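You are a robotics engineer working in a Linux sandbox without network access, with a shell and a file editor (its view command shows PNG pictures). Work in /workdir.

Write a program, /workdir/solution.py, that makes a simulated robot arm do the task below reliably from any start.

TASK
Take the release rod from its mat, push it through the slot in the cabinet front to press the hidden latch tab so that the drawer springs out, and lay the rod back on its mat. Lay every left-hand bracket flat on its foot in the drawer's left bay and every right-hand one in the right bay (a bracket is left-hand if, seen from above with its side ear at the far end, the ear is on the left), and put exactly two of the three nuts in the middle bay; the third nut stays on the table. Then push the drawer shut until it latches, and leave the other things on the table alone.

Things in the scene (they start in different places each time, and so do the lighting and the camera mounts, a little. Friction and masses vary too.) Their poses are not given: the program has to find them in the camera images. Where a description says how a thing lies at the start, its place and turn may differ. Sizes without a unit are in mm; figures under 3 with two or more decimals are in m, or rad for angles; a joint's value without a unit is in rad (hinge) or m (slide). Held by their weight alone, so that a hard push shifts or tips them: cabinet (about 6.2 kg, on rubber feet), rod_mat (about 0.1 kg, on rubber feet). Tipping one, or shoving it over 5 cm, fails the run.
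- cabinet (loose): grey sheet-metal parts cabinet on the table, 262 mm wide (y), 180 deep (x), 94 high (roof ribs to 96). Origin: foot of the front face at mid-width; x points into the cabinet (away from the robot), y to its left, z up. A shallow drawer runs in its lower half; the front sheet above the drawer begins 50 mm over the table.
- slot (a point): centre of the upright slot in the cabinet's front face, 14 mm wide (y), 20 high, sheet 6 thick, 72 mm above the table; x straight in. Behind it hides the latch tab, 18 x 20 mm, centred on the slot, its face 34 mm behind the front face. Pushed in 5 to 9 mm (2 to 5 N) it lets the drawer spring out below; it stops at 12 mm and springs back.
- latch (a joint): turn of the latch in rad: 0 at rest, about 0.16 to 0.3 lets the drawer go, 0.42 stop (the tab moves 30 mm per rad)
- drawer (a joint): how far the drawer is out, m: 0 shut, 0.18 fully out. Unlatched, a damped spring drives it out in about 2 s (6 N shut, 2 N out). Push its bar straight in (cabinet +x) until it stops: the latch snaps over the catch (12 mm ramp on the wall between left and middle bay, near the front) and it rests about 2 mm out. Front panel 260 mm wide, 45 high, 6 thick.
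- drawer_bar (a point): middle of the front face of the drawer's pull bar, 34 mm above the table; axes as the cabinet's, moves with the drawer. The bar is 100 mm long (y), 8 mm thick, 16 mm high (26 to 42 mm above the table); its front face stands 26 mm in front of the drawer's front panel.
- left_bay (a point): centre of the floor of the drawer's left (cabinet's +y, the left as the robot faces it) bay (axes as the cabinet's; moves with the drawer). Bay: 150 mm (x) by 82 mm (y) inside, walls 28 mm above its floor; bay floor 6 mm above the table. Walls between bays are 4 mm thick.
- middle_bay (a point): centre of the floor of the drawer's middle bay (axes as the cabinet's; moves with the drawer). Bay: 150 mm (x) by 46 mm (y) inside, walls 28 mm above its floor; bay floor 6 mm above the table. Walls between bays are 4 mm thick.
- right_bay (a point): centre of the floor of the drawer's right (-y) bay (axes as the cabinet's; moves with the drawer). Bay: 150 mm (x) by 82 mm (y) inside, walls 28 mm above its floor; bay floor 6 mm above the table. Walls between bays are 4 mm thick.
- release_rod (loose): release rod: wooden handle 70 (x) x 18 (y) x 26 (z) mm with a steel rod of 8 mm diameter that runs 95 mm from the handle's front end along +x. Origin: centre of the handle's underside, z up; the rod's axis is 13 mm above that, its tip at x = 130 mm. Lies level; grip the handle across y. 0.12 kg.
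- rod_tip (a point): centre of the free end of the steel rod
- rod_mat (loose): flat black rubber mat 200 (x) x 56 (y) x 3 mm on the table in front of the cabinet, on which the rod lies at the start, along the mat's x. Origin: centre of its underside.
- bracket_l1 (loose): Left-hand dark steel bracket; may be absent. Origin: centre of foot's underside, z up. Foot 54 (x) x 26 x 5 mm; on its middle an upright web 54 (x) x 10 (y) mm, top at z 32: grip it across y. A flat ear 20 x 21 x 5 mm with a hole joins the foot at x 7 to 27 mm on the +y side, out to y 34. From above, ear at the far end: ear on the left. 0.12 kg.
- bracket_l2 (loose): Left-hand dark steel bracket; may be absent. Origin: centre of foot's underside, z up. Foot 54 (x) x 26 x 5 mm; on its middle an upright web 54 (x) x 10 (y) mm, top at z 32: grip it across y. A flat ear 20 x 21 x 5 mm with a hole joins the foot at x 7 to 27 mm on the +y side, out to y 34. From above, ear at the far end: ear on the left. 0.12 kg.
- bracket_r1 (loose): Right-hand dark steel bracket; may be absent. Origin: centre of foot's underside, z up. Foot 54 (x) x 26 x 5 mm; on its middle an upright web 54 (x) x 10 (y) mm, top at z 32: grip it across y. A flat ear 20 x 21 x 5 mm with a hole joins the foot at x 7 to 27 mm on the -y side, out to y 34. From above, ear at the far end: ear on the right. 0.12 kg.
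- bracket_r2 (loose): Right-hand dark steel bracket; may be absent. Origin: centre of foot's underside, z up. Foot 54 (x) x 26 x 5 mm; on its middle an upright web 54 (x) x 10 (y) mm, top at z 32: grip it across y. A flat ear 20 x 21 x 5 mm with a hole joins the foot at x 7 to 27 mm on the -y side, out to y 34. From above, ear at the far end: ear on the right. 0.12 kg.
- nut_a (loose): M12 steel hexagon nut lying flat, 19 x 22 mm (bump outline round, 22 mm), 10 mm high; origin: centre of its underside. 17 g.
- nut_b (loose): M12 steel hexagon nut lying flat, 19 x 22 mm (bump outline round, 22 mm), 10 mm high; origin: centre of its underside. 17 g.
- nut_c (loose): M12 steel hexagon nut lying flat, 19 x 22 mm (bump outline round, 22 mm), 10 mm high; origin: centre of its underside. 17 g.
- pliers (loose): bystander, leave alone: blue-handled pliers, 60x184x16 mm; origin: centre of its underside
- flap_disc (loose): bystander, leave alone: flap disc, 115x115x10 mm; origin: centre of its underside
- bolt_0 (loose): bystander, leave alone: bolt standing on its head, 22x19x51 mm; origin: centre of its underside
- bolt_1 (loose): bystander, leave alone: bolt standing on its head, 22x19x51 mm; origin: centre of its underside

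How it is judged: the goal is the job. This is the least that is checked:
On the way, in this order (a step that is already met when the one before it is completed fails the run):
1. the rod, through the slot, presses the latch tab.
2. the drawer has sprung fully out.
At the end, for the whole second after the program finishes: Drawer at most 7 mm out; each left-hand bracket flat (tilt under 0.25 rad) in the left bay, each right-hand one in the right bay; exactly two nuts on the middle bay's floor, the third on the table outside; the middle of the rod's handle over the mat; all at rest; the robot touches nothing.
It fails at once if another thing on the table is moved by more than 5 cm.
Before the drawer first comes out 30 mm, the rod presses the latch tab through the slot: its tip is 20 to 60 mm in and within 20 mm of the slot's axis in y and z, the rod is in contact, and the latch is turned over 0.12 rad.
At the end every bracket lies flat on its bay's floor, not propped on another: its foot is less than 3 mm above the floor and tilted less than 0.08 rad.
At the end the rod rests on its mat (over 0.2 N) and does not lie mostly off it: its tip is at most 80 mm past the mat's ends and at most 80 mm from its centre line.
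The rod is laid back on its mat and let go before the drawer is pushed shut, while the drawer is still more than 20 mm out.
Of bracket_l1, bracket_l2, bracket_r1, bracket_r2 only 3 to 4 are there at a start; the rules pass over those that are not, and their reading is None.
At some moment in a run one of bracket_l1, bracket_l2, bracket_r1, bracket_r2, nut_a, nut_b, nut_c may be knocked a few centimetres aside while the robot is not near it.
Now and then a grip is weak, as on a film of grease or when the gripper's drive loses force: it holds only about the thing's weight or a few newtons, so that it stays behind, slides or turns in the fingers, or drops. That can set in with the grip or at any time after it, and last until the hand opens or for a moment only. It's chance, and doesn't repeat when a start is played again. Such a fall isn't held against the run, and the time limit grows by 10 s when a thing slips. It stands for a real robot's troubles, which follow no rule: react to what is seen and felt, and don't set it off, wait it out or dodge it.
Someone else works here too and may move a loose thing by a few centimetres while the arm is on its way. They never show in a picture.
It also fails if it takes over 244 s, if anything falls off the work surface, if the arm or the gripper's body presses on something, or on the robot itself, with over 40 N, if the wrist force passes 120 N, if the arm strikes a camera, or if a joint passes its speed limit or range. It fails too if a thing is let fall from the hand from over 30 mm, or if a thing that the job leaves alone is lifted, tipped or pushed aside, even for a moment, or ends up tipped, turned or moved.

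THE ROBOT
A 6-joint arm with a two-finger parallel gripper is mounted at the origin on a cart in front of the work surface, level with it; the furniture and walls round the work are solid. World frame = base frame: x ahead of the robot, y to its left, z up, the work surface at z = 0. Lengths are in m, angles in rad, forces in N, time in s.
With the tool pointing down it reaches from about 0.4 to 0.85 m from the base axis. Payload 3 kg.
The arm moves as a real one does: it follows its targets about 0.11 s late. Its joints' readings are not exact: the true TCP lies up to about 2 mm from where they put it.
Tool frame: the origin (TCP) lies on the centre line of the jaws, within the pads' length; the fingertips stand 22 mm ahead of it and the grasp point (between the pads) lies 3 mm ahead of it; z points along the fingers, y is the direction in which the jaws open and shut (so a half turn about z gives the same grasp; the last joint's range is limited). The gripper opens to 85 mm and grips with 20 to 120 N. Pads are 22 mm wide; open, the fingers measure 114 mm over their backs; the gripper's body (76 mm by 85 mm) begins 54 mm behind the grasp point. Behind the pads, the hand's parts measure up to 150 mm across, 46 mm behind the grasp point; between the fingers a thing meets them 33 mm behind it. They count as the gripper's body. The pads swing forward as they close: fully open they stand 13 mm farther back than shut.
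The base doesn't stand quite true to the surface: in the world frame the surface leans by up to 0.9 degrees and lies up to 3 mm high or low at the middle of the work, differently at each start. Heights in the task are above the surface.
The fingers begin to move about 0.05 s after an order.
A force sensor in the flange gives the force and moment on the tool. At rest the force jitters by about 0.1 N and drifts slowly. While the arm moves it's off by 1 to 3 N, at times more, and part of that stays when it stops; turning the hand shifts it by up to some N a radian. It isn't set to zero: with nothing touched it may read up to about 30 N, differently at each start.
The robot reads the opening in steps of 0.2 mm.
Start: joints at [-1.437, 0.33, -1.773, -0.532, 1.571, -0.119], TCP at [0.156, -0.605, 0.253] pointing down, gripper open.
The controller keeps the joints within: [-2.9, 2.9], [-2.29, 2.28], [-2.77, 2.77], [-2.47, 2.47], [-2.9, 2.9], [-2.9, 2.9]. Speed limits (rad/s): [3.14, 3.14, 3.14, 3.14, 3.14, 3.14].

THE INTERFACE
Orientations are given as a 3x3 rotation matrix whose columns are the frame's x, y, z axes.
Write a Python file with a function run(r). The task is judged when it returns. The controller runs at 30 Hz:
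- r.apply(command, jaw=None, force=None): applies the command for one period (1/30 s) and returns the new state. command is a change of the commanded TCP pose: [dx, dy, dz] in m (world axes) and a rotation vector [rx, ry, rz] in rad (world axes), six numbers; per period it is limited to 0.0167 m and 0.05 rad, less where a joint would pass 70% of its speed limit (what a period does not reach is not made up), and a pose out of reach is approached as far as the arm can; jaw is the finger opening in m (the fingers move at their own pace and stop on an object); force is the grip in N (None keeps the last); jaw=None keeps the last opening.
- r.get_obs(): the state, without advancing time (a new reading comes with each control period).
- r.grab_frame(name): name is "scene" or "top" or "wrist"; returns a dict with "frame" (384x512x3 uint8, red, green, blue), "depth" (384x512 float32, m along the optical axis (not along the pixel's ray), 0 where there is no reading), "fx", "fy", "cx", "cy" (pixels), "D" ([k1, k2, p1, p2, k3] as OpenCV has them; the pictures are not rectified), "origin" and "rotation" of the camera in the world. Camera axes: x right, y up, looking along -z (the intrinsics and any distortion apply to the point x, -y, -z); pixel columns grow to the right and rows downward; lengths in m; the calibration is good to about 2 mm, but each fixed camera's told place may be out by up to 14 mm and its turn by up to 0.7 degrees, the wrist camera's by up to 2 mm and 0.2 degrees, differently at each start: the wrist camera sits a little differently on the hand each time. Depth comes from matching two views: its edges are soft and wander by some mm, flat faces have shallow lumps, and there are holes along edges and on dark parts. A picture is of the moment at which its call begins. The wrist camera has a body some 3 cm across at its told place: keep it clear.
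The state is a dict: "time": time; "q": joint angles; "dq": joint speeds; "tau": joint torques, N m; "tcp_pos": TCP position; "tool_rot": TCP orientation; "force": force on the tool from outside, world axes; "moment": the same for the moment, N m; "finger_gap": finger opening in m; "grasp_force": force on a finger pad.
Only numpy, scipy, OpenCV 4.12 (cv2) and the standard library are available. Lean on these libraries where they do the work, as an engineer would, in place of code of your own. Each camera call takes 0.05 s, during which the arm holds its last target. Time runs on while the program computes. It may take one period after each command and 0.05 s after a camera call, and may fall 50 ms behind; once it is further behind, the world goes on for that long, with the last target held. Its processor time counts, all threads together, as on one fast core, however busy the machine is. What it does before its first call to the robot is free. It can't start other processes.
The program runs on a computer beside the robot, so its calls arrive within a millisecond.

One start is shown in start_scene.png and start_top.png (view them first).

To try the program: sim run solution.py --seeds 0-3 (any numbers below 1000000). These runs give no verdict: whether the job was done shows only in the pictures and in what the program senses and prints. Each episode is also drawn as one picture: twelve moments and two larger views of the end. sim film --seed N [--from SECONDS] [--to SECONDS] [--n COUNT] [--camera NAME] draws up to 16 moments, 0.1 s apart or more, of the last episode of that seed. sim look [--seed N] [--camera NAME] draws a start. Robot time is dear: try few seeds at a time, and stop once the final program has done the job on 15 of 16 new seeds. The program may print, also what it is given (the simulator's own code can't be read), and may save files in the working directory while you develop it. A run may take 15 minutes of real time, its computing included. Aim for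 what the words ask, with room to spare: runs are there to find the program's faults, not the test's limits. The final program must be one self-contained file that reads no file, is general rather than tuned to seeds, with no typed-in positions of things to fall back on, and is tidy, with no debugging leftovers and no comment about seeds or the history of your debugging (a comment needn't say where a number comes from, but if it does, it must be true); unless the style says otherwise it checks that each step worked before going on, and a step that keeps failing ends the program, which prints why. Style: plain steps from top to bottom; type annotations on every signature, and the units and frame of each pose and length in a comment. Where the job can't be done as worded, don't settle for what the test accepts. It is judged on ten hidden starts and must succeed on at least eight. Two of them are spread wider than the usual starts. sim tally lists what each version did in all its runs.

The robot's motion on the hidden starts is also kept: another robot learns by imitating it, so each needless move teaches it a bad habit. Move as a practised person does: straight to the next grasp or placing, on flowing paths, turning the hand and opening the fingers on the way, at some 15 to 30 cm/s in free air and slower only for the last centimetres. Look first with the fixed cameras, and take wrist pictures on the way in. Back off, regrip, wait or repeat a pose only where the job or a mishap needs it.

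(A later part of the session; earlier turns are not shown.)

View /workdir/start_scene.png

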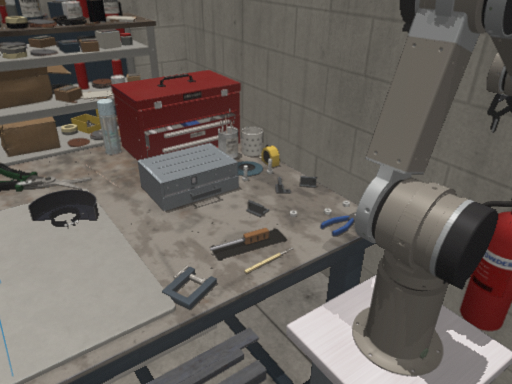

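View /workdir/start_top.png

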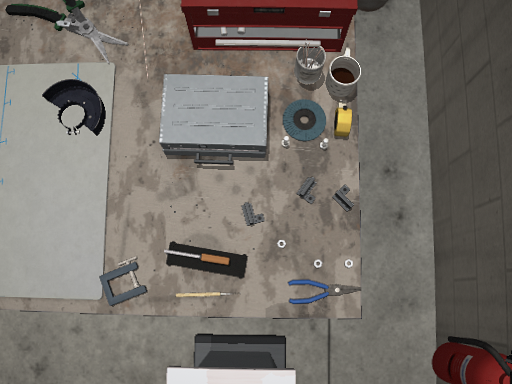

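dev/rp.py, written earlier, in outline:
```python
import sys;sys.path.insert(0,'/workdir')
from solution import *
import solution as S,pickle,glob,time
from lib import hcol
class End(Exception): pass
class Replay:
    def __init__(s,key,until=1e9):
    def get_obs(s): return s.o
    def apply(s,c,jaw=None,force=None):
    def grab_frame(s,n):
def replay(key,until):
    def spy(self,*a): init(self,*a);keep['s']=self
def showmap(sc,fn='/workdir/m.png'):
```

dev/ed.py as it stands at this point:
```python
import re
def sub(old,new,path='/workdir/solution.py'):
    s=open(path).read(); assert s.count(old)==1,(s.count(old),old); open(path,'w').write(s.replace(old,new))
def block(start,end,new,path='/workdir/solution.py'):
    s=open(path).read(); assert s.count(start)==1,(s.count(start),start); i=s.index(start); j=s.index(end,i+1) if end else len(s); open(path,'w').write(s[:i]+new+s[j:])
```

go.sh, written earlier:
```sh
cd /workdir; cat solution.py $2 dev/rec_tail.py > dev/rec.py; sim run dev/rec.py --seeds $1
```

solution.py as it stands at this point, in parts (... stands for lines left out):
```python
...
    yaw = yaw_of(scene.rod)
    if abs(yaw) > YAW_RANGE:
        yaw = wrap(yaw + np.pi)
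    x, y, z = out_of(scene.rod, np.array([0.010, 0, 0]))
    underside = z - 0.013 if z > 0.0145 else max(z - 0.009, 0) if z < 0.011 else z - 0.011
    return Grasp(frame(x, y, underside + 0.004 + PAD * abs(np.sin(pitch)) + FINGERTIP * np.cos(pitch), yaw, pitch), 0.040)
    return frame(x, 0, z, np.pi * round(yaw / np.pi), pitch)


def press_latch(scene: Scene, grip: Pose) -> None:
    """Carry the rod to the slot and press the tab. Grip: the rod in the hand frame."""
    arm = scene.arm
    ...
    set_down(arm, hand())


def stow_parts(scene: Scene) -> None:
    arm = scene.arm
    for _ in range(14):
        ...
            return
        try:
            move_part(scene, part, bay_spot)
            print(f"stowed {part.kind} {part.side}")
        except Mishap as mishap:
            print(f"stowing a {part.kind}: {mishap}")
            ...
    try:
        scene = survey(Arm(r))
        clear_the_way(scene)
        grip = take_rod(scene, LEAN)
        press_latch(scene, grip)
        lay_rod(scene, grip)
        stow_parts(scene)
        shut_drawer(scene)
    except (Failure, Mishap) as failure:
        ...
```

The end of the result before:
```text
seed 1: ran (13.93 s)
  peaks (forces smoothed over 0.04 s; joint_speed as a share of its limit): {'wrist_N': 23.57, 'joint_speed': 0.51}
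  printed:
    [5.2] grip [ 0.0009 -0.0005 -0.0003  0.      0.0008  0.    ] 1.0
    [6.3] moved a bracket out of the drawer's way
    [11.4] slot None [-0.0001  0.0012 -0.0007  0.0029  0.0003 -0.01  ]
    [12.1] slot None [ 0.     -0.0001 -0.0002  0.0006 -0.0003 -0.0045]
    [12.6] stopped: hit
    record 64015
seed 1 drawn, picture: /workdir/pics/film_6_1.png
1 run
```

```bash
cd /workdir/dev; python3 -c "
from rp import *
log,fr=pickle.load(open('/workdir/data/r_64015.pkl','rb'));print(len(fr))
sheet('64015',range(len(fr)-6,len(fr)),hi=0.1)
"
```

View /workdir/m.png

```text
10
```

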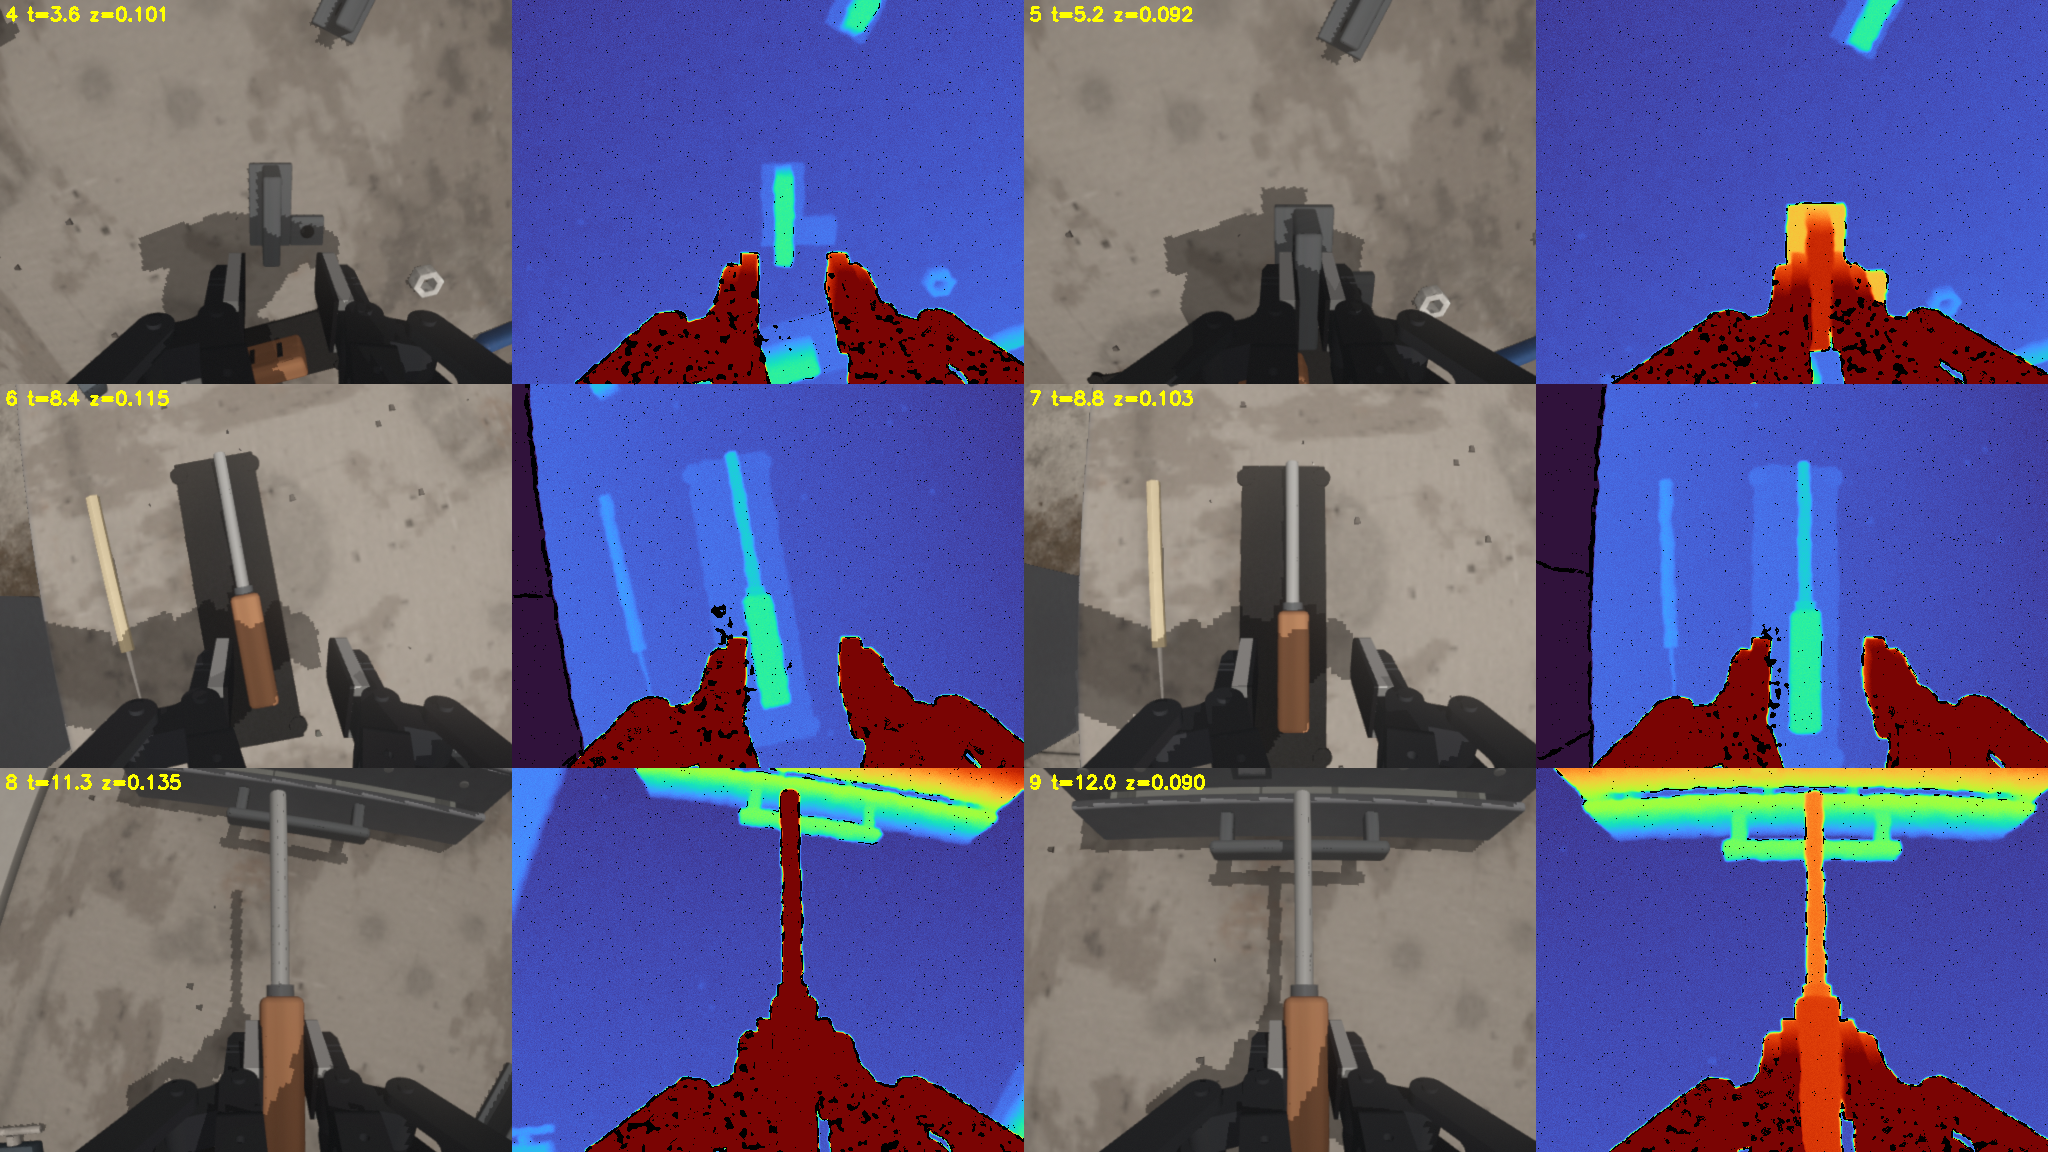

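```bash
cd /workdir/dev; cat > e4.py <<'E'
from ed import *
sub("np.array([0.010, 0, 0])","np.array([0.015, 0, 0])")
block("def press_latch(","def stow_parts(",'''def look_at_rod(scene: Scene, grip: Pose) -> tuple[View, Pose]:
    """Take a picture with the rod in hand; also returns the grip (rod in hand frame) as seen."""
    view = scene.look()
    for pitch in (0, 0.3, -0.3, 0.6, 0.9):
        seen = fit_rod(view, view.hand @ grip @ frame(pitch=pitch))
        if seen is not None:
            print("rod grip", numbers(np.linalg.inv(view.hand @ grip) @ seen).round(4))
            return view, np.linalg.inv(view.hand) @ level_across(seen)
    return view, grip


def level_across(pose: Pose) -> Pose:
    return frame(*numbers(pose)[:5])


def press_latch(scene: Scene, grip: Pose) -> Pose:
    """Carry the rod to the slot, press the tab and draw back. Takes and returns the rod's pose in the hand frame."""
    arm = scene.arm
    taken, slot = grip, scene.cabinet @ frame(z=SLOT_HEIGHT)

    def hand_for(depth: float, rise: float = 0.0) -> Pose:
        """The hand pose with the rod's tip `depth` behind the slot's mouth and `rise` over its axis, m."""
        return slot @ frame(x=depth - ROD_TIP, z=rise) @ np.linalg.inv(grip)

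    def has_slipped() -> bool:
        x, _, z, _, pitch, _ = numbers(np.linalg.inv(taken) @ grip)
        return abs(x) > 0.010 or abs(z) > 0.007 or abs(pitch) > 0.10

    arm.move(at_height(arm.goal, arm.goal[2, 3] + 0.05), 0.2)
    arm.run(lead=0.35)
    for attempt in range(3):
        arm.move(hand_for(-0.030, 0.060) @ frame(pitch=-0.05))
        arm.run(lead=0.18 if attempt == 0 else 0.0)
        view, grip = look_at_rod(scene, grip)
        slot_y = find_slot(view, scene.cabinet)
        print("slot", slot_y, numbers(scene.cabinet))
        if has_slipped():
            break
        if slot_y is None:
            slot = scene.cabinet @ frame(z=SLOT_HEIGHT)
            continue
        slot = scene.cabinet @ frame(y=slot_y, z=SLOT_HEIGHT)
        arm.move(hand_for(-0.010), 0.16)
        arm.run(lead=0.1)
        view, grip = look_at_rod(scene, grip)
        if has_slipped():
            break
        arm.move(hand_for(-0.008), SLOW)
        arm.run(lead=0.12)
        arm.move(hand_for(TAB - 0.003), 0.07)
        if arm.run(lead=0.18, limit=7.0):
            arm.move(hand_for(TAB + 0.010 + 0.001 * attempt), CREEP)
            arm.run(limit=9.0)
            arm.wait(0.15)
        arm.move(hand_for(-0.020), 0.16)
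        arm.run(lead=0.2)
        view, grip = look_at_rod(scene, grip)
        if scene.out > 0.010 or has_slipped():
            break
        print("the drawer hasn't moved; pressing again")
    return grip


def lay_rod(scene: Scene, grip: Pose) -> None:
    """Lay the rod along the middle of its mat. Grip: the rod in the hand frame."""
    arm = scene.arm

    def hand() -> Pose:
        axis = 0.013 if arm.held_width < 0.022 else 0.009   # m, over the handle's underside
        turn = 0 if grip[0, 0] > 0 else np.pi
        return scene.mat @ frame(yaw=turn) @ frame(-0.030, 0, MAT[2] + axis + 0.0005) @ np.linalg.inv(grip)

    if arm.goal[2, 3] < 0.06:
        arm.move(at_height(arm.goal, 0.105))
        arm.run(lead=0.3)
    arm.move(at_height(hand(), 0.105))
    arm.run(lead=0.25)
    view, grip = look_at_rod(scene, grip)
    scene.track_mat(view)
    set_down(arm, hand())
    scene.rod = arm.hand @ grip


def rod_on_mat(scene: Scene) -> bool:
    x, y, z, yaw, _, _ = numbers(np.linalg.inv(scene.mat) @ scene.rod)
    return abs(x) < 0.07 and abs(y) < 0.024 and z < 0.021 and abs(wrap(yaw, np.pi)) < 0.3


def open_drawer(scene: Scene) -> None:
    """Press the latch with the rod and lay the rod back; a rod that has fallen goes back to its mat first."""
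    for _ in range(TRIES):
        try:
            to_press = rod_on_mat(scene) and scene.out < 0.010
            grip = take_rod(scene, LEAN if to_press else 0.0)
            if to_press:
                grip = press_latch(scene, grip)
            lay_rod(scene, grip)
        except Mishap as mishap:
            print(f"the rod: {mishap}")
            scene.track_rod(look_from_above(scene, scene.arm.goal))
        if scene.out > 0.010 and rod_on_mat(scene):
            return
    raise Failure("the drawer isn't open with the rod back on its mat")


''')
sub("""        grip = take_rod(scene, LEAN)
        press_latch(scene, grip)
        lay_rod(scene, grip)
""","        open_drawer(scene)\n")
sub('print(f"stowed {part.kind} {part.side}")','print(f"stowed {part.kind} {part.side}", numbers(scene.cabinet), scene.out)')
E
python3 e4.py; bash go.sh 1
```

```text
seed 1: ran (62.17 s, 0.1 s of it while the program computed)
  peaks (forces smoothed over 0.04 s; joint_speed as a share of its limit): {'wrist_N': 16.64, 'joint_speed': 0.52}; upsets: ['nut_a knocked at 35.9 s']
  printed:
    [5.2] grip [ 0.0009 -0.0005 -0.0003  0.      0.0008  0.    ] 1.0
    [6.3] moved a bracket out of the drawer's way
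    [11.4] rod grip [ 0.0001  0.001  -0.0006  0.0066  0.0048 -0.0089]
    [11.4] slot 0.028000000000000136 [0.7066 0.1138 0.     0.0842 0.     0.    ]
    [12.1] rod grip [ 0.     -0.0001 -0.0002 -0.0006  0.     -0.006 ]
    [14.1] rod grip [ 0.0001 -0.     -0.0001  0.0002 -0.0075 -0.005 ]
    [14.1] the drawer hasn't moved; pressing again
    [14.8] rod grip [-0.0001 -0.0003  0.0002  0.0043  0.0078 -0.0034]
    [14.8] slot None [0.7073 0.1127 0.     0.0835 0.     0.    ]
    [15.2] rod grip [-0.      0.0002  0.0002 -0.0023  0.0019 -0.0043]
    [15.2] slot 0.029000000000000137 [0.7074 0.1127 0.     0.083  0.     0.    ]
    [15.9] rod grip [-0.      0.     -0.     -0.0005 -0.0005 -0.0078]
    [18.0] rod grip [ 0.0001 -0.0003 -0.0003  0.0045 -0.0081 -0.0042]
    [19.4] rod grip [-0.0001  0.0003  0.0006 -0.0025  0.0025 -0.0025]
    [25.9] grip [-0.0004  0.001  -0.0002  0.      0.0019  0.    ] 1.0
    [26.9] stowed bracket 1 [0.7083 0.1172 0.     0.0841 0.     0.    ] 0.18104536831378937
    [30.3] stowing a bracket: it slipped out of the fingers
    [33.9] grip [ 0.0002 -0.0002 -0.0008  0.      0.0005  0.    ] 1.0
    [35.0] stowed bracket 1 [0.6965 0.1164 0.     0.0812 0.     0.    ] 0.16932553052902222
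    [40.1] grip [ 0.0005 -0.0004 -0.0006 -0.     -0.0016  0.    ] 0.9968944099378882
    [41.2] stowed bracket -1 [0.694  0.1159 0.     0.085  0.     0.    ] 0.16614863276481628
    [46.6] stowed nut 0 [0.6924 0.1147 0.     0.0855 0.     0.    ] 0.1666928082704544
    [50.3] stowing a nut: it slipped out of the fingers
    [55.2] stowed nut 0 [0.6907 0.1149 0.     0.084  0.     0.    ] 0.164577916264534
    [60.8] out 0.0595327690243721
    record 64015
seed 1 drawn, picture: /workdir/pics/film_7_1.png
1 run
```

View /workdir/pics/film_7_1.png

```bash
cd /workdir/dev; python3 -c "
from rp import *
log,fr=pickle.load(open('/workdir/data/r_64015.pkl','rb'));print([(i,round(f[1]['time'],1)) for i,f in enumerate(fr)])
sheet('64015',range(8,len(fr)),hi=0,cols=6)
im=cv2.imread('../m.png');cv2.imwrite('../m.png',cv2.resize(im,None,fx=.66,fy=.66,interpolation=cv2.INTER_AREA))
for c,j,o in log:
    t=o['time']
    if 12.6<t<14 or 16.6<t<17.8 or 28.6<t<30.3 or 48.4<t<50.3: print(round(t,2),o['tcp_pos'],o['force'].round(1),round(o['finger_gap'],4),round(o['grasp_force'],1))
"
```

View /workdir/m.png

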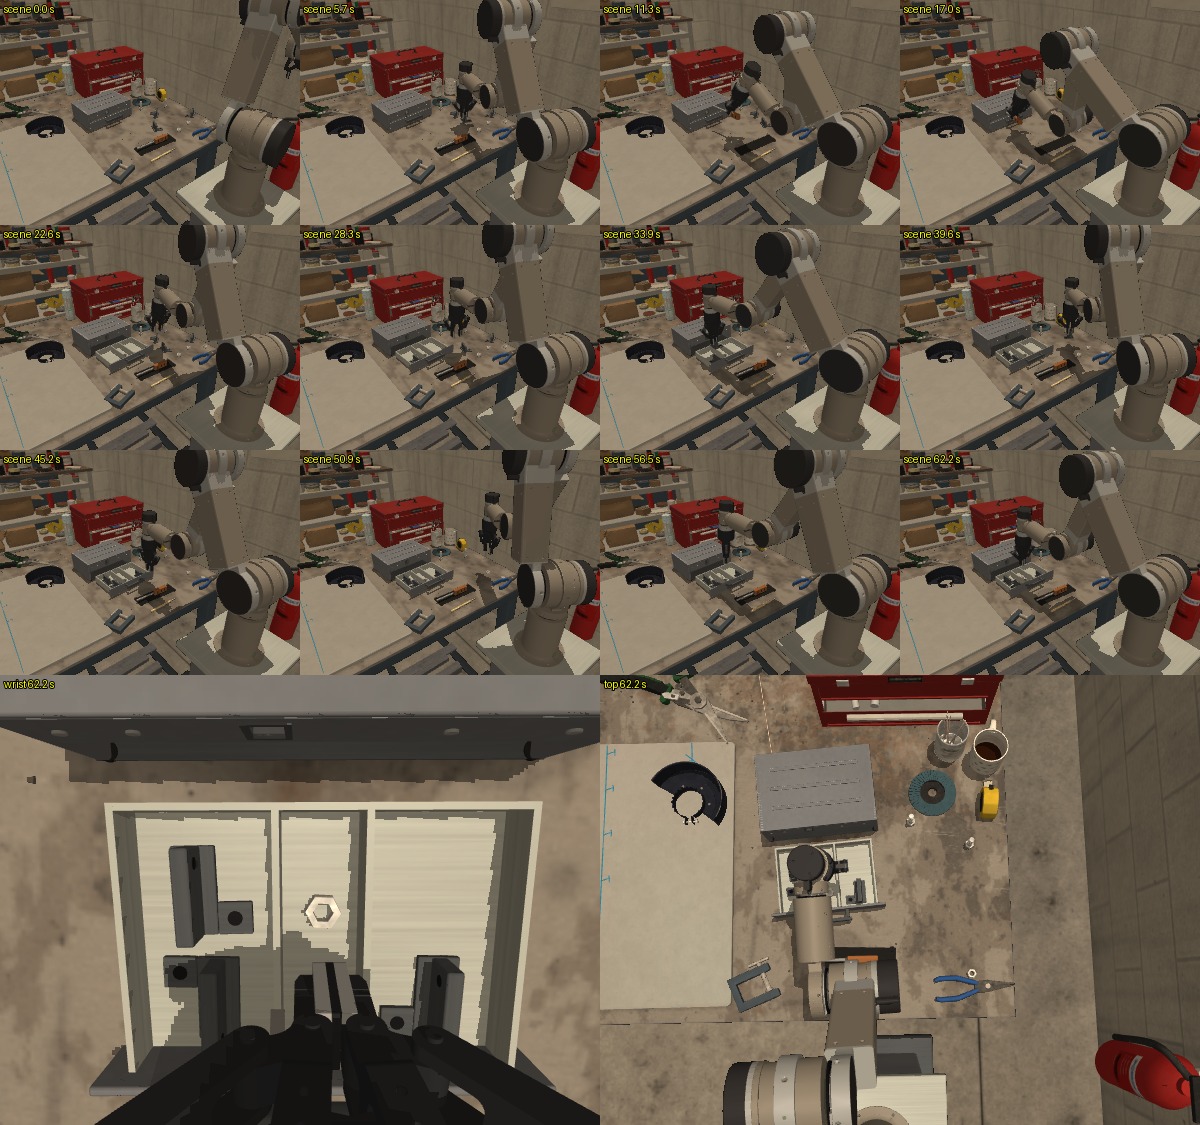

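```text
[(0, 0.0), (1, 1.7), (2, 2.4), (3, 3.2), (4, 3.6), (5, 5.2), (6, 8.4), (7, 8.8), (8, 11.4), (9, 12.1), (10, 14.1), (11, 14.7), (12, 15.2), (13, 15.8), (14, 17.9), (15, 19.3), (16, 23.0), (17, 23.4), (18, 25.8), (19, 28.3), (20, 28.7), (21, 30.8), (22, 31.0), (23, 31.4), (24, 33.9), (25, 37.2), (26, 37.6), (27, 40.1), (28, 42.7), (29, 43.1), (30, 45.5), (31, 48.3), (32, 48.7), (33, 50.8), (34, 51.0), (35, 51.4), (36, 54.1), (37, 56.5), (38, 57.2), (39, 60.7)]
12.63 [0.5946 0.1348 0.0874] [-0.1 -1.5 -1.9] 0.0164 59.5
12.67 [0.5969 0.135  0.0874] [ 0.2 -1.7 -1.8] 0.0164 59.6
12.7 [0.5993 0.1352 0.0873] [-0.3 -1.8 -1.5] 0.0164 59.6
12.73 [0.6016 0.1355 0.0873] [-0.3 -2.8 -1.9] 0.0164 59.6
12.77 [0.6039 0.1358 0.0872] [-0.8 -3.2 -2. ] 0.0164 59.6
12.8 [0.6062 0.136  0.0872] [ 0.2 -2.4 -2.7] 0.0164 59.6
12.83 [0.6085 0.1362 0.0871] [ 0.6 -2.8 -2.6] 0.0164 59.6
12.87 [0.6107 0.1364 0.0871] [ 0.7 -2.9 -3. ] 0.0164 59.6
12.9 [0.6127 0.1366 0.0871] [ 1.5 -2.5 -2.7] 0.0164 59.6
12.93 [0.6144 0.1368 0.087 ] [ 0.8 -2.6 -2.4] 0.0164 59.6
12.97 [0.6158 0.1369 0.087 ] [ 0.3 -2.8 -2.3] 0.0164 59.6
13.0 [0.617 0.137 0.087] [ 0.1 -3.9 -2.2] 0.0164 59.6
13.03 [0.618  0.1371 0.087 ] [-0.2 -3.3 -2.1] 0.0164 59.6
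13.07 [0.619  0.1372 0.087 ] [-0.  -3.3 -2.5] 0.0164 59.6
13.1 [0.62   0.1373 0.0869] [-0.3 -3.1 -2.6] 0.0164 59.6
13.13 [0.621  0.1374 0.0869] [-0.  -3.2 -2. ] 0.0164 59.6
13.17 [0.622  0.1375 0.0869] [-0.3 -3.  -2.1] 0.0164 59.6
13.2 [0.6229 0.1377 0.0868] [-6.2 -4.8 -1.2] 0.0164 60.0
13.23 [0.6237 0.1378 0.0866] [-6.6 -5.2 -0.9] 0.0164 60.1
13.27 [0.6247 0.1379 0.0866] [-6.9 -4.7 -0.8] 0.0164 60.2
13.3 [0.6257 0.138  0.0866] [-7.1 -4.8 -0.3] 0.0164 60.2
13.33 [0.6266 0.1381 0.0866] [-4.7 -5.1 -1. ] 0.0164 60.1
13.37 [0.6276 0.1382 0.0866] [-4.5 -5.2 -0.7] 0.0164 60.1
13.4 [0.6283 0.1383 0.0866] [-5.1 -5.8 -1. ] 0.0164 60.1
13.43 [0.6289 0.1383 0.0866] [-4.5 -5.4 -1.1] 0.0164 60.0
13.47 [0.6292 0.1383 0.0866] [-4.  -5.6 -0.9] 0.0164 60.0
13.5 [0.6295 0.1384 0.0867] [-3.8 -5.4 -1.2] 0.0164 60.0
13.53 [0.6296 0.1384 0.0867] [-3.3 -5.3 -1.1] 0.0164 60.0
13.57 [0.6297 0.1384 0.0867] [-3.  -5.4 -1.3] 0.0164 59.9
13.6 [0.6298 0.1384 0.0867] [-2.6 -5.3 -1.4] 0.0164 59.9
13.63 [0.6298 0.1384 0.0867] [-2.5 -5.5 -1.7] 0.0164 59.9
13.67 [0.6298 0.1384 0.0867] [-2.1 -5.3 -1.5] 0.0164 59.9
13.7 [0.6298 0.1384 0.0867] [-2.3 -5.3 -1.8] 0.0164 59.9
13.73 [0.6298 0.1384 0.0867] [-2.2 -5.3 -1.6] 0.0164 59.9
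13.77 [0.629  0.1383 0.0862] [ 3.9 -4.7 -2.2] 0.0164 59.7
13.8 [0.6267 0.1381 0.0853] [ 3.5 -5.1 -2.9] 0.0164 59.7
13.83 [0.6234 0.1378 0.0846] [ 3.4 -4.3 -3.1] 0.0164 59.7
13.87 [0.6192 0.1374 0.0837] [ 3.1 -3.6 -2.7] 0.0164 59.6
13.9 [0.6144 0.1369 0.0826] [ 2.6 -3.4 -3. ] 0.0164 59.6
13.93 [0.6095 0.1364 0.0821] [ 2.2 -2.7 -0.9] 0.0164 59.7
13.97 [0.6045 0.136  0.0821] [ 1.9 -2.  -0.6] 0.0164 59.8
16.63 [0.6096 0.1348 0.087 ] [ 0.3 -0.7 -2.9] 0.0164 59.6
16.67 [0.6118 0.135  0.0869] [ 0.2 -1.4 -2.6] 0.0164 59.6
16.7 [0.6138 0.1352 0.0869] [ 0.3 -0.9 -2.7] 0.0164 59.6
16.73 [0.6155 0.1353 0.0868] [ 0.5 -0.6 -2.6] 0.0164 59.6
16.77 [0.6169 0.1355 0.0868] [ 0.4 -1.1 -2.7] 0.0164 59.6
16.8 [0.6181 0.1356 0.0868] [ 0.2 -1.  -2.8] 0.0164 59.6
16.83 [0.6191 0.1358 0.0868] [ 0.3 -0.8 -3.4] 0.0164 59.6
16.87 [0.62   0.1362 0.0868] [ 0.4 -0.8 -3. ] 0.0164 59.6
16.9 [0.621  0.1364 0.0867] [ 0.6 -1.  -2.9] 0.0164 59.6
16.93 [0.6219 0.1366 0.0867] [ 0.4 -0.9 -2.5] 0.0164 59.6
16.97 [0.6229 0.1367 0.0867] [-0.  -1.4 -2. ] 0.0164 59.6
17.0 [0.6239 0.1368 0.0867] [ 0.1 -1.  -2.3] 0.0164 59.6
17.03 [0.6249 0.1369 0.0866] [ 0.4 -1.2 -2.5] 0.0164 59.6
17.07 [0.6259 0.137  0.0866] [-0.3 -1.  -2.9] 0.0164 59.6
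17.1 [0.6269 0.1371 0.0866] [ 0.  -0.6 -2.8] 0.0164 59.6
17.13 [0.6279 0.1372 0.0866] [-0.2 -0.6 -2.6] 0.0164 59.6
17.17 [0.6289 0.1372 0.0866] [ 0.3 -0.7 -2.6] 0.0164 59.6
17.2 [0.6298 0.1373 0.0865] [-3.1 -0.9 -2.4] 0.0164 59.8
17.23 [0.6306 0.1374 0.0864] [-4.6 -1.4 -1.8] 0.0164 59.9
17.27 [0.6312 0.1375 0.0863] [-5.1 -1.7 -1.9] 0.0164 59.9
17.3 [0.6318 0.1375 0.0863] [-5.4 -1.4 -1.8] 0.0164 59.9
17.33 [0.6321 0.1375 0.0863] [-5.6 -1.6 -2. ] 0.0164 59.9
17.37 [0.6323 0.1376 0.0863] [-5.1 -1.7 -1.9] 0.0164 59.9
17.4 [0.6325 0.1376 0.0863] [-5.4 -1.6 -1.5] 0.0164 59.9
17.43 [0.6325 0.1376 0.0863] [-5.5 -1.4 -1.5] 0.0164 59.9
17.47 [0.6326 0.1376 0.0863] [-5.5 -1.4 -1.6] 0.0164 59.9
17.5 [0.6326 0.1376 0.0863] [-5.4 -1.4 -1.7] 0.0164 59.9
17.53 [0.6326 0.1376 0.0863] [-5.3 -1.6 -1.6] 0.0164 59.9
17.57 [0.6326 0.1376 0.0863] [-5.4 -1.5 -1.4] 0.0164 59.9
17.6 [0.6326 0.1376 0.0863] [-5.3 -1.6 -1.4] 0.0164 59.9
17.63 [0.6319 0.1375 0.0858] [-3.3 -1.1  0.1] 0.0164 60.0
17.67 [0.6296 0.1373 0.085 ] [-2.6 -1.4 -0.4] 0.0164 60.1
17.7 [0.6263 0.137  0.0843] [-1.   0.  -1.8] 0.0164 60.0
17.73 [0.6221 0.1366 0.0833] [ 1.6  0.  -2.3] 0.0164 59.8
17.77 [0.6174 0.1362 0.0822] [ 0.6 -0.9 -2.9] 0.0164 59.7
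28.63 [ 0.5281 -0.0873  0.1094] [ 3.  -3.7 -2.3] 0.03 0.0
28.67 [ 0.528  -0.088   0.1057] [ 3.4 -3.3 -2.5] 0.03 0.0
28.7 [ 0.5278 -0.0883  0.1014] [ 3.1 -3.4 -3.2] 0.03 0.0
28.78 [ 0.5274 -0.0882  0.0915] [ 4.3 -2.4 -2.5] 0.03 0.0
28.82 [ 0.5273 -0.0882  0.0888] [ 3.8 -2.4 -2.7] 0.03 0.0
28.85 [ 0.5272 -0.0882  0.0859] [ 3.6 -3.  -2.7] 0.03 0.0
28.88 [ 0.5272 -0.0882  0.0829] [ 4.  -3.2 -1.9] 0.03 0.0
28.92 [ 0.5271 -0.0882  0.0798] [ 3.1 -3.  -2.8] 0.03 0.0
28.95 [ 0.527  -0.0881  0.0768] [ 3.2 -2.5 -2.7] 0.03 0.0
28.98 [ 0.527  -0.0881  0.0737] [ 3.3 -2.6 -2.5] 0.03 0.0
29.02 [ 0.5269 -0.0881  0.0705] [ 4.  -2.8 -2.9] 0.03 0.0
29.05 [ 0.5269 -0.0881  0.0672] [ 4.3 -2.4 -3.4] 0.03 0.0
29.08 [ 0.5268 -0.0881  0.0637] [ 3.7 -3.3 -3.1] 0.03 0.0
29.12 [ 0.5267 -0.088   0.0601] [ 4.1 -2.4 -3.3] 0.03 0.0
29.15 [ 0.5266 -0.088   0.0565] [ 3.6 -2.6 -3.1] 0.03 0.0
29.18 [ 0.5264 -0.0879  0.0528] [ 2.7 -2.3 -2.5] 0.03 0.0
29.22 [ 0.5261 -0.0879  0.0491] [ 2.3 -1.8 -3.7] 0.03 0.0
29.25 [ 0.5257 -0.088   0.0456] [ 2.8 -2.3 -3.8] 0.03 0.0
29.28 [ 0.5254 -0.0881  0.0424] [ 3.1 -2.7 -3.5] 0.03 0.0
29.32 [ 0.525  -0.0882  0.0397] [ 3.1 -3.2 -3.5] 0.03 0.0
29.35 [ 0.5246 -0.0882  0.0375] [ 3.6 -2.7 -3.6] 0.03 0.0
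29.38 [ 0.5243 -0.0885  0.036 ] [ 3.3 -2.4 -3.4] 0.03 0.0
29.42 [ 0.524  -0.0887  0.035 ] [ 3.6 -2.3 -3.4] 0.03 0.0
29.45 [ 0.5239 -0.0887  0.0344] [ 3.7 -2.6 -3.2] 0.0286 0.0
29.48 [ 0.5238 -0.0888  0.034 ] [ 3.5 -2.5 -3.1] 0.024 0.0
29.52 [ 0.5237 -0.0888  0.0338] [ 3.8 -2.5 -3. ] 0.0191 0.0
29.55 [ 0.5237 -0.0889  0.0336] [ 3.7 -2.4 -2.8] 0.0142 0.0
29.58 [ 0.5237 -0.089   0.0336] [-0.2 -1.2 14.4] 0.0093 23.6
29.62 [ 0.5238 -0.089   0.0338] [ 4.  -2.8 -2.3] 0.0087 61.1
29.65 [ 0.5238 -0.089   0.0338] [ 3.7 -2.5 -2.3] 0.0087 61.2
29.68 [ 0.5238 -0.089   0.0338] [ 3.9 -2.5 -2.3] 0.0087 61.2
29.72 [ 0.5238 -0.089   0.0338] [ 3.8 -2.5 -2.1] 0.0087 61.2
29.75 [ 0.5238 -0.089   0.0338] [ 3.9 -2.5 -2.1] 0.0087 61.2
29.78 [ 0.5238 -0.089   0.0338] [ 4.  -2.7 -2. ] 0.0087 61.3
29.82 [ 0.5238 -0.089   0.0339] [ 2.8 -2.3 -6.3] 0.0087 60.9
29.85 [ 0.5239 -0.0891  0.035 ] [ 3.8 -2.5 -6.1] 0.0089 47.7
29.88 [ 0.5239 -0.0891  0.0374] [ 3.6 -2.4 -6.2] 0.0098 12.5
29.92 [ 0.5242 -0.0892  0.0413] [ 3.1 -3.8 -5.2] 0.0098 6.6
29.95 [ 0.5247 -0.0893  0.0463] [ 4.5 -2.6 -5.6] 0.0098 4.8
29.98 [ 0.5251 -0.0895  0.0522] [ 4.3 -2.3 -5. ] 0.0098 2.6
30.02 [ 0.5254 -0.0895  0.0586] [ 4.5 -2.4 -4.1] 0.0067 0.0
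30.05 [ 0.5255 -0.0896  0.0649] [ 3.5 -2.5 -2.7] 0.0016 0.0
30.08 [ 0.5253 -0.0895  0.0707] [ 4.2 -2.7 -3.1] 0.0002 0.0
30.12 [ 0.525  -0.0892  0.0756] [ 1.9 -3.5 -3.6] 0.0 0.0
30.15 [ 0.5254 -0.0879  0.0798] [ 2.7 -3.5 -2.7] 0.0 0.0
30.18 [ 0.5262 -0.086   0.0832] [ 2.6 -2.6 -3.3] 0.0 0.0
30.22 [ 0.5273 -0.0836  0.0857] [ 3.4 -2.7 -3.3] 0.0 0.0
30.25 [ 0.5283 -0.081   0.0874] [ 3.  -2.5 -2.5] 0.0 0.0
30.28 [ 0.5294 -0.0784  0.0886] [ 3.4 -2.8 -3.1] 0.0 0.0
48.43 [ 0.4645 -0.1796  0.1144] [-3.9  2.5 -3.6] 0.036 0.0
48.47 [ 0.4627 -0.1843  0.1146] [-3.8  2.1 -2.7] 0.036 0.0
48.5 [ 0.4613 -0.1886  0.1151] [-4.2  2.4 -2.7] 0.036 0.0
48.53 [ 0.4604 -0.1924  0.1152] [-3.   1.6 -1.3] 0.036 0.0
48.57 [ 0.4596 -0.1952  0.1137] [-3.5  0.8 -1.5] 0.036 0.0
48.6 [ 0.4589 -0.1971  0.1109] [-3.5  1.4 -1.9] 0.036 0.0
48.63 [ 0.4585 -0.1982  0.1072] [-4.8  1.7 -2.3] 0.036 0.0
48.67 [ 0.4582 -0.1989  0.1029] [-3.8  1.1 -3.4] 0.036 0.0
48.75 [ 0.4578 -0.1995  0.0931] [-2.6  2.  -3.2] 0.036 0.0
48.78 [ 0.4577 -0.1996  0.0904] [-2.7  2.  -3. ] 0.036 0.0
48.82 [ 0.4578 -0.1997  0.0877] [-3.6  2.6 -2.7] 0.036 0.0
48.85 [ 0.4578 -0.1998  0.0848] [-3.4  2.1 -2. ] 0.036 0.0
48.88 [ 0.4579 -0.1998  0.0819] [-3.3  2.  -2.2] 0.036 0.0
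48.92 [ 0.4579 -0.1998  0.0789] [-3.2  2.3 -2.4] 0.036 0.0
48.95 [ 0.4578 -0.1999  0.0759] [-3.9  2.4 -2.3] 0.036 0.0
48.98 [ 0.4578 -0.1999  0.0727] [-3.6  2.4 -3.1] 0.036 0.0
49.02 [ 0.4578 -0.1999  0.0693] [-3.2  1.8 -2.7] 0.036 0.0
49.05 [ 0.4577 -0.1999  0.0658] [-3.  2. -2.] 0.036 0.0
49.08 [ 0.4576 -0.1999  0.0623] [-3.6  1.3 -2. ] 0.036 0.0
49.12 [ 0.4575 -0.1999  0.0586] [-2.8  1.4 -2.8] 0.036 0.0
49.15 [ 0.4572 -0.1998  0.0548] [-3.5  1.2 -2.2] 0.036 0.0
49.18 [ 0.4569 -0.1997  0.051 ] [-3.5  1.6 -3.1] 0.036 0.0
49.22 [ 0.4566 -0.1995  0.0472] [-3.1  1.9 -3. ] 0.036 0.0
49.25 [ 0.4561 -0.1993  0.0433] [-3.2  1.6 -2.7] 0.036 0.0
49.28 [ 0.4556 -0.199   0.0396] [-3.7  2.1 -2.9] 0.036 0.0
49.32 [ 0.4551 -0.1988  0.0362] [-3.3  1.5 -3.3] 0.036 0.0
49.35 [ 0.4546 -0.1985  0.0333] [-3.9  2.3 -3.4] 0.036 0.0
49.38 [ 0.4542 -0.1983  0.031 ] [-3.7  2.2 -3.4] 0.036 0.0
49.42 [ 0.4538 -0.1982  0.0293] [-3.6  1.9 -3.5] 0.036 0.0
49.45 [ 0.4535 -0.1982  0.0281] [-4.   1.9 -3.2] 0.036 0.0
49.48 [ 0.4532 -0.1982  0.0273] [-3.6  1.9 -3.5] 0.0346 0.0
49.52 [ 0.453  -0.1984  0.0268] [-4.6  2.  -3.2] 0.0302 0.0
49.55 [ 0.4532 -0.1987  0.0267] [-3.7  2.1 -2.5] 0.0251 0.0
49.58 [ 0.4535 -0.199   0.0267] [-5.5  3.7  5. ] 0.0204 20.9
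49.62 [ 0.454  -0.1994  0.027 ] [-4.4  2.3 -0.3] 0.0182 58.5
49.65 [ 0.4541 -0.1995  0.027 ] [-4.9  3.1  2.9] 0.0182 58.5
49.68 [ 0.4542 -0.1997  0.027 ] [-4.6  2.9  3.7] 0.0182 58.6
49.72 [ 0.4543 -0.1997  0.027 ] [-4.3  2.9  2.8] 0.0182 58.5
49.75 [ 0.4543 -0.1997  0.027 ] [-3.9  2.9  2.4] 0.0182 58.5
49.78 [ 0.4543 -0.1997  0.027 ] [-3.9  2.9  2.6] 0.0182 58.5
49.82 [ 0.4544 -0.1998  0.0273] [-4.8  2.7 -4.3] 0.0202 21.1
49.85 [ 0.4547 -0.2001  0.029 ] [-3.3  2.  -4.1] 0.0213 7.7
49.88 [ 0.455  -0.2002  0.0316] [-4.1  2.8 -4.5] 0.0218 2.6
49.92 [ 0.4555 -0.2006  0.0355] [-4.4  2.6 -4.5] 0.022 0.6
49.95 [ 0.4562 -0.201   0.0407] [-4.2  2.3 -3.8] 0.0218 0.0
49.98 [ 0.4569 -0.2014  0.0468] [-4.1  1.7 -3.7] 0.0206 0.0
50.02 [ 0.4574 -0.2017  0.0534] [-3.6  2.3 -3.3] 0.0171 0.0
50.05 [ 0.4578 -0.202   0.06  ] [-3.4  2.5 -3.1] 0.0118 0.0
50.08 [ 0.4579 -0.2021  0.0662] [-2.4  2.9 -3.3] 0.0064 0.0
50.12 [ 0.4579 -0.202   0.0716] [-3.8  2.1 -3.2] 0.0013 0.0
50.15 [ 0.4578 -0.2017  0.076 ] [-3.4  1.4 -2.6] 0.0002 0.0
50.18 [ 0.4581 -0.2004  0.0792] [-4.2  1.7 -3.5] 0.0 0.0
50.22 [ 0.4585 -0.1987  0.0813] [-3.8  1.3 -3.5] 0.0 0.0
50.25 [ 0.459  -0.1966  0.0827] [-3.2  2.3 -2.9] 0.0 0.0
50.28 [ 0.4595 -0.1945  0.0835] [-3.9  2.2 -2.9] 0.0 0.0
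```

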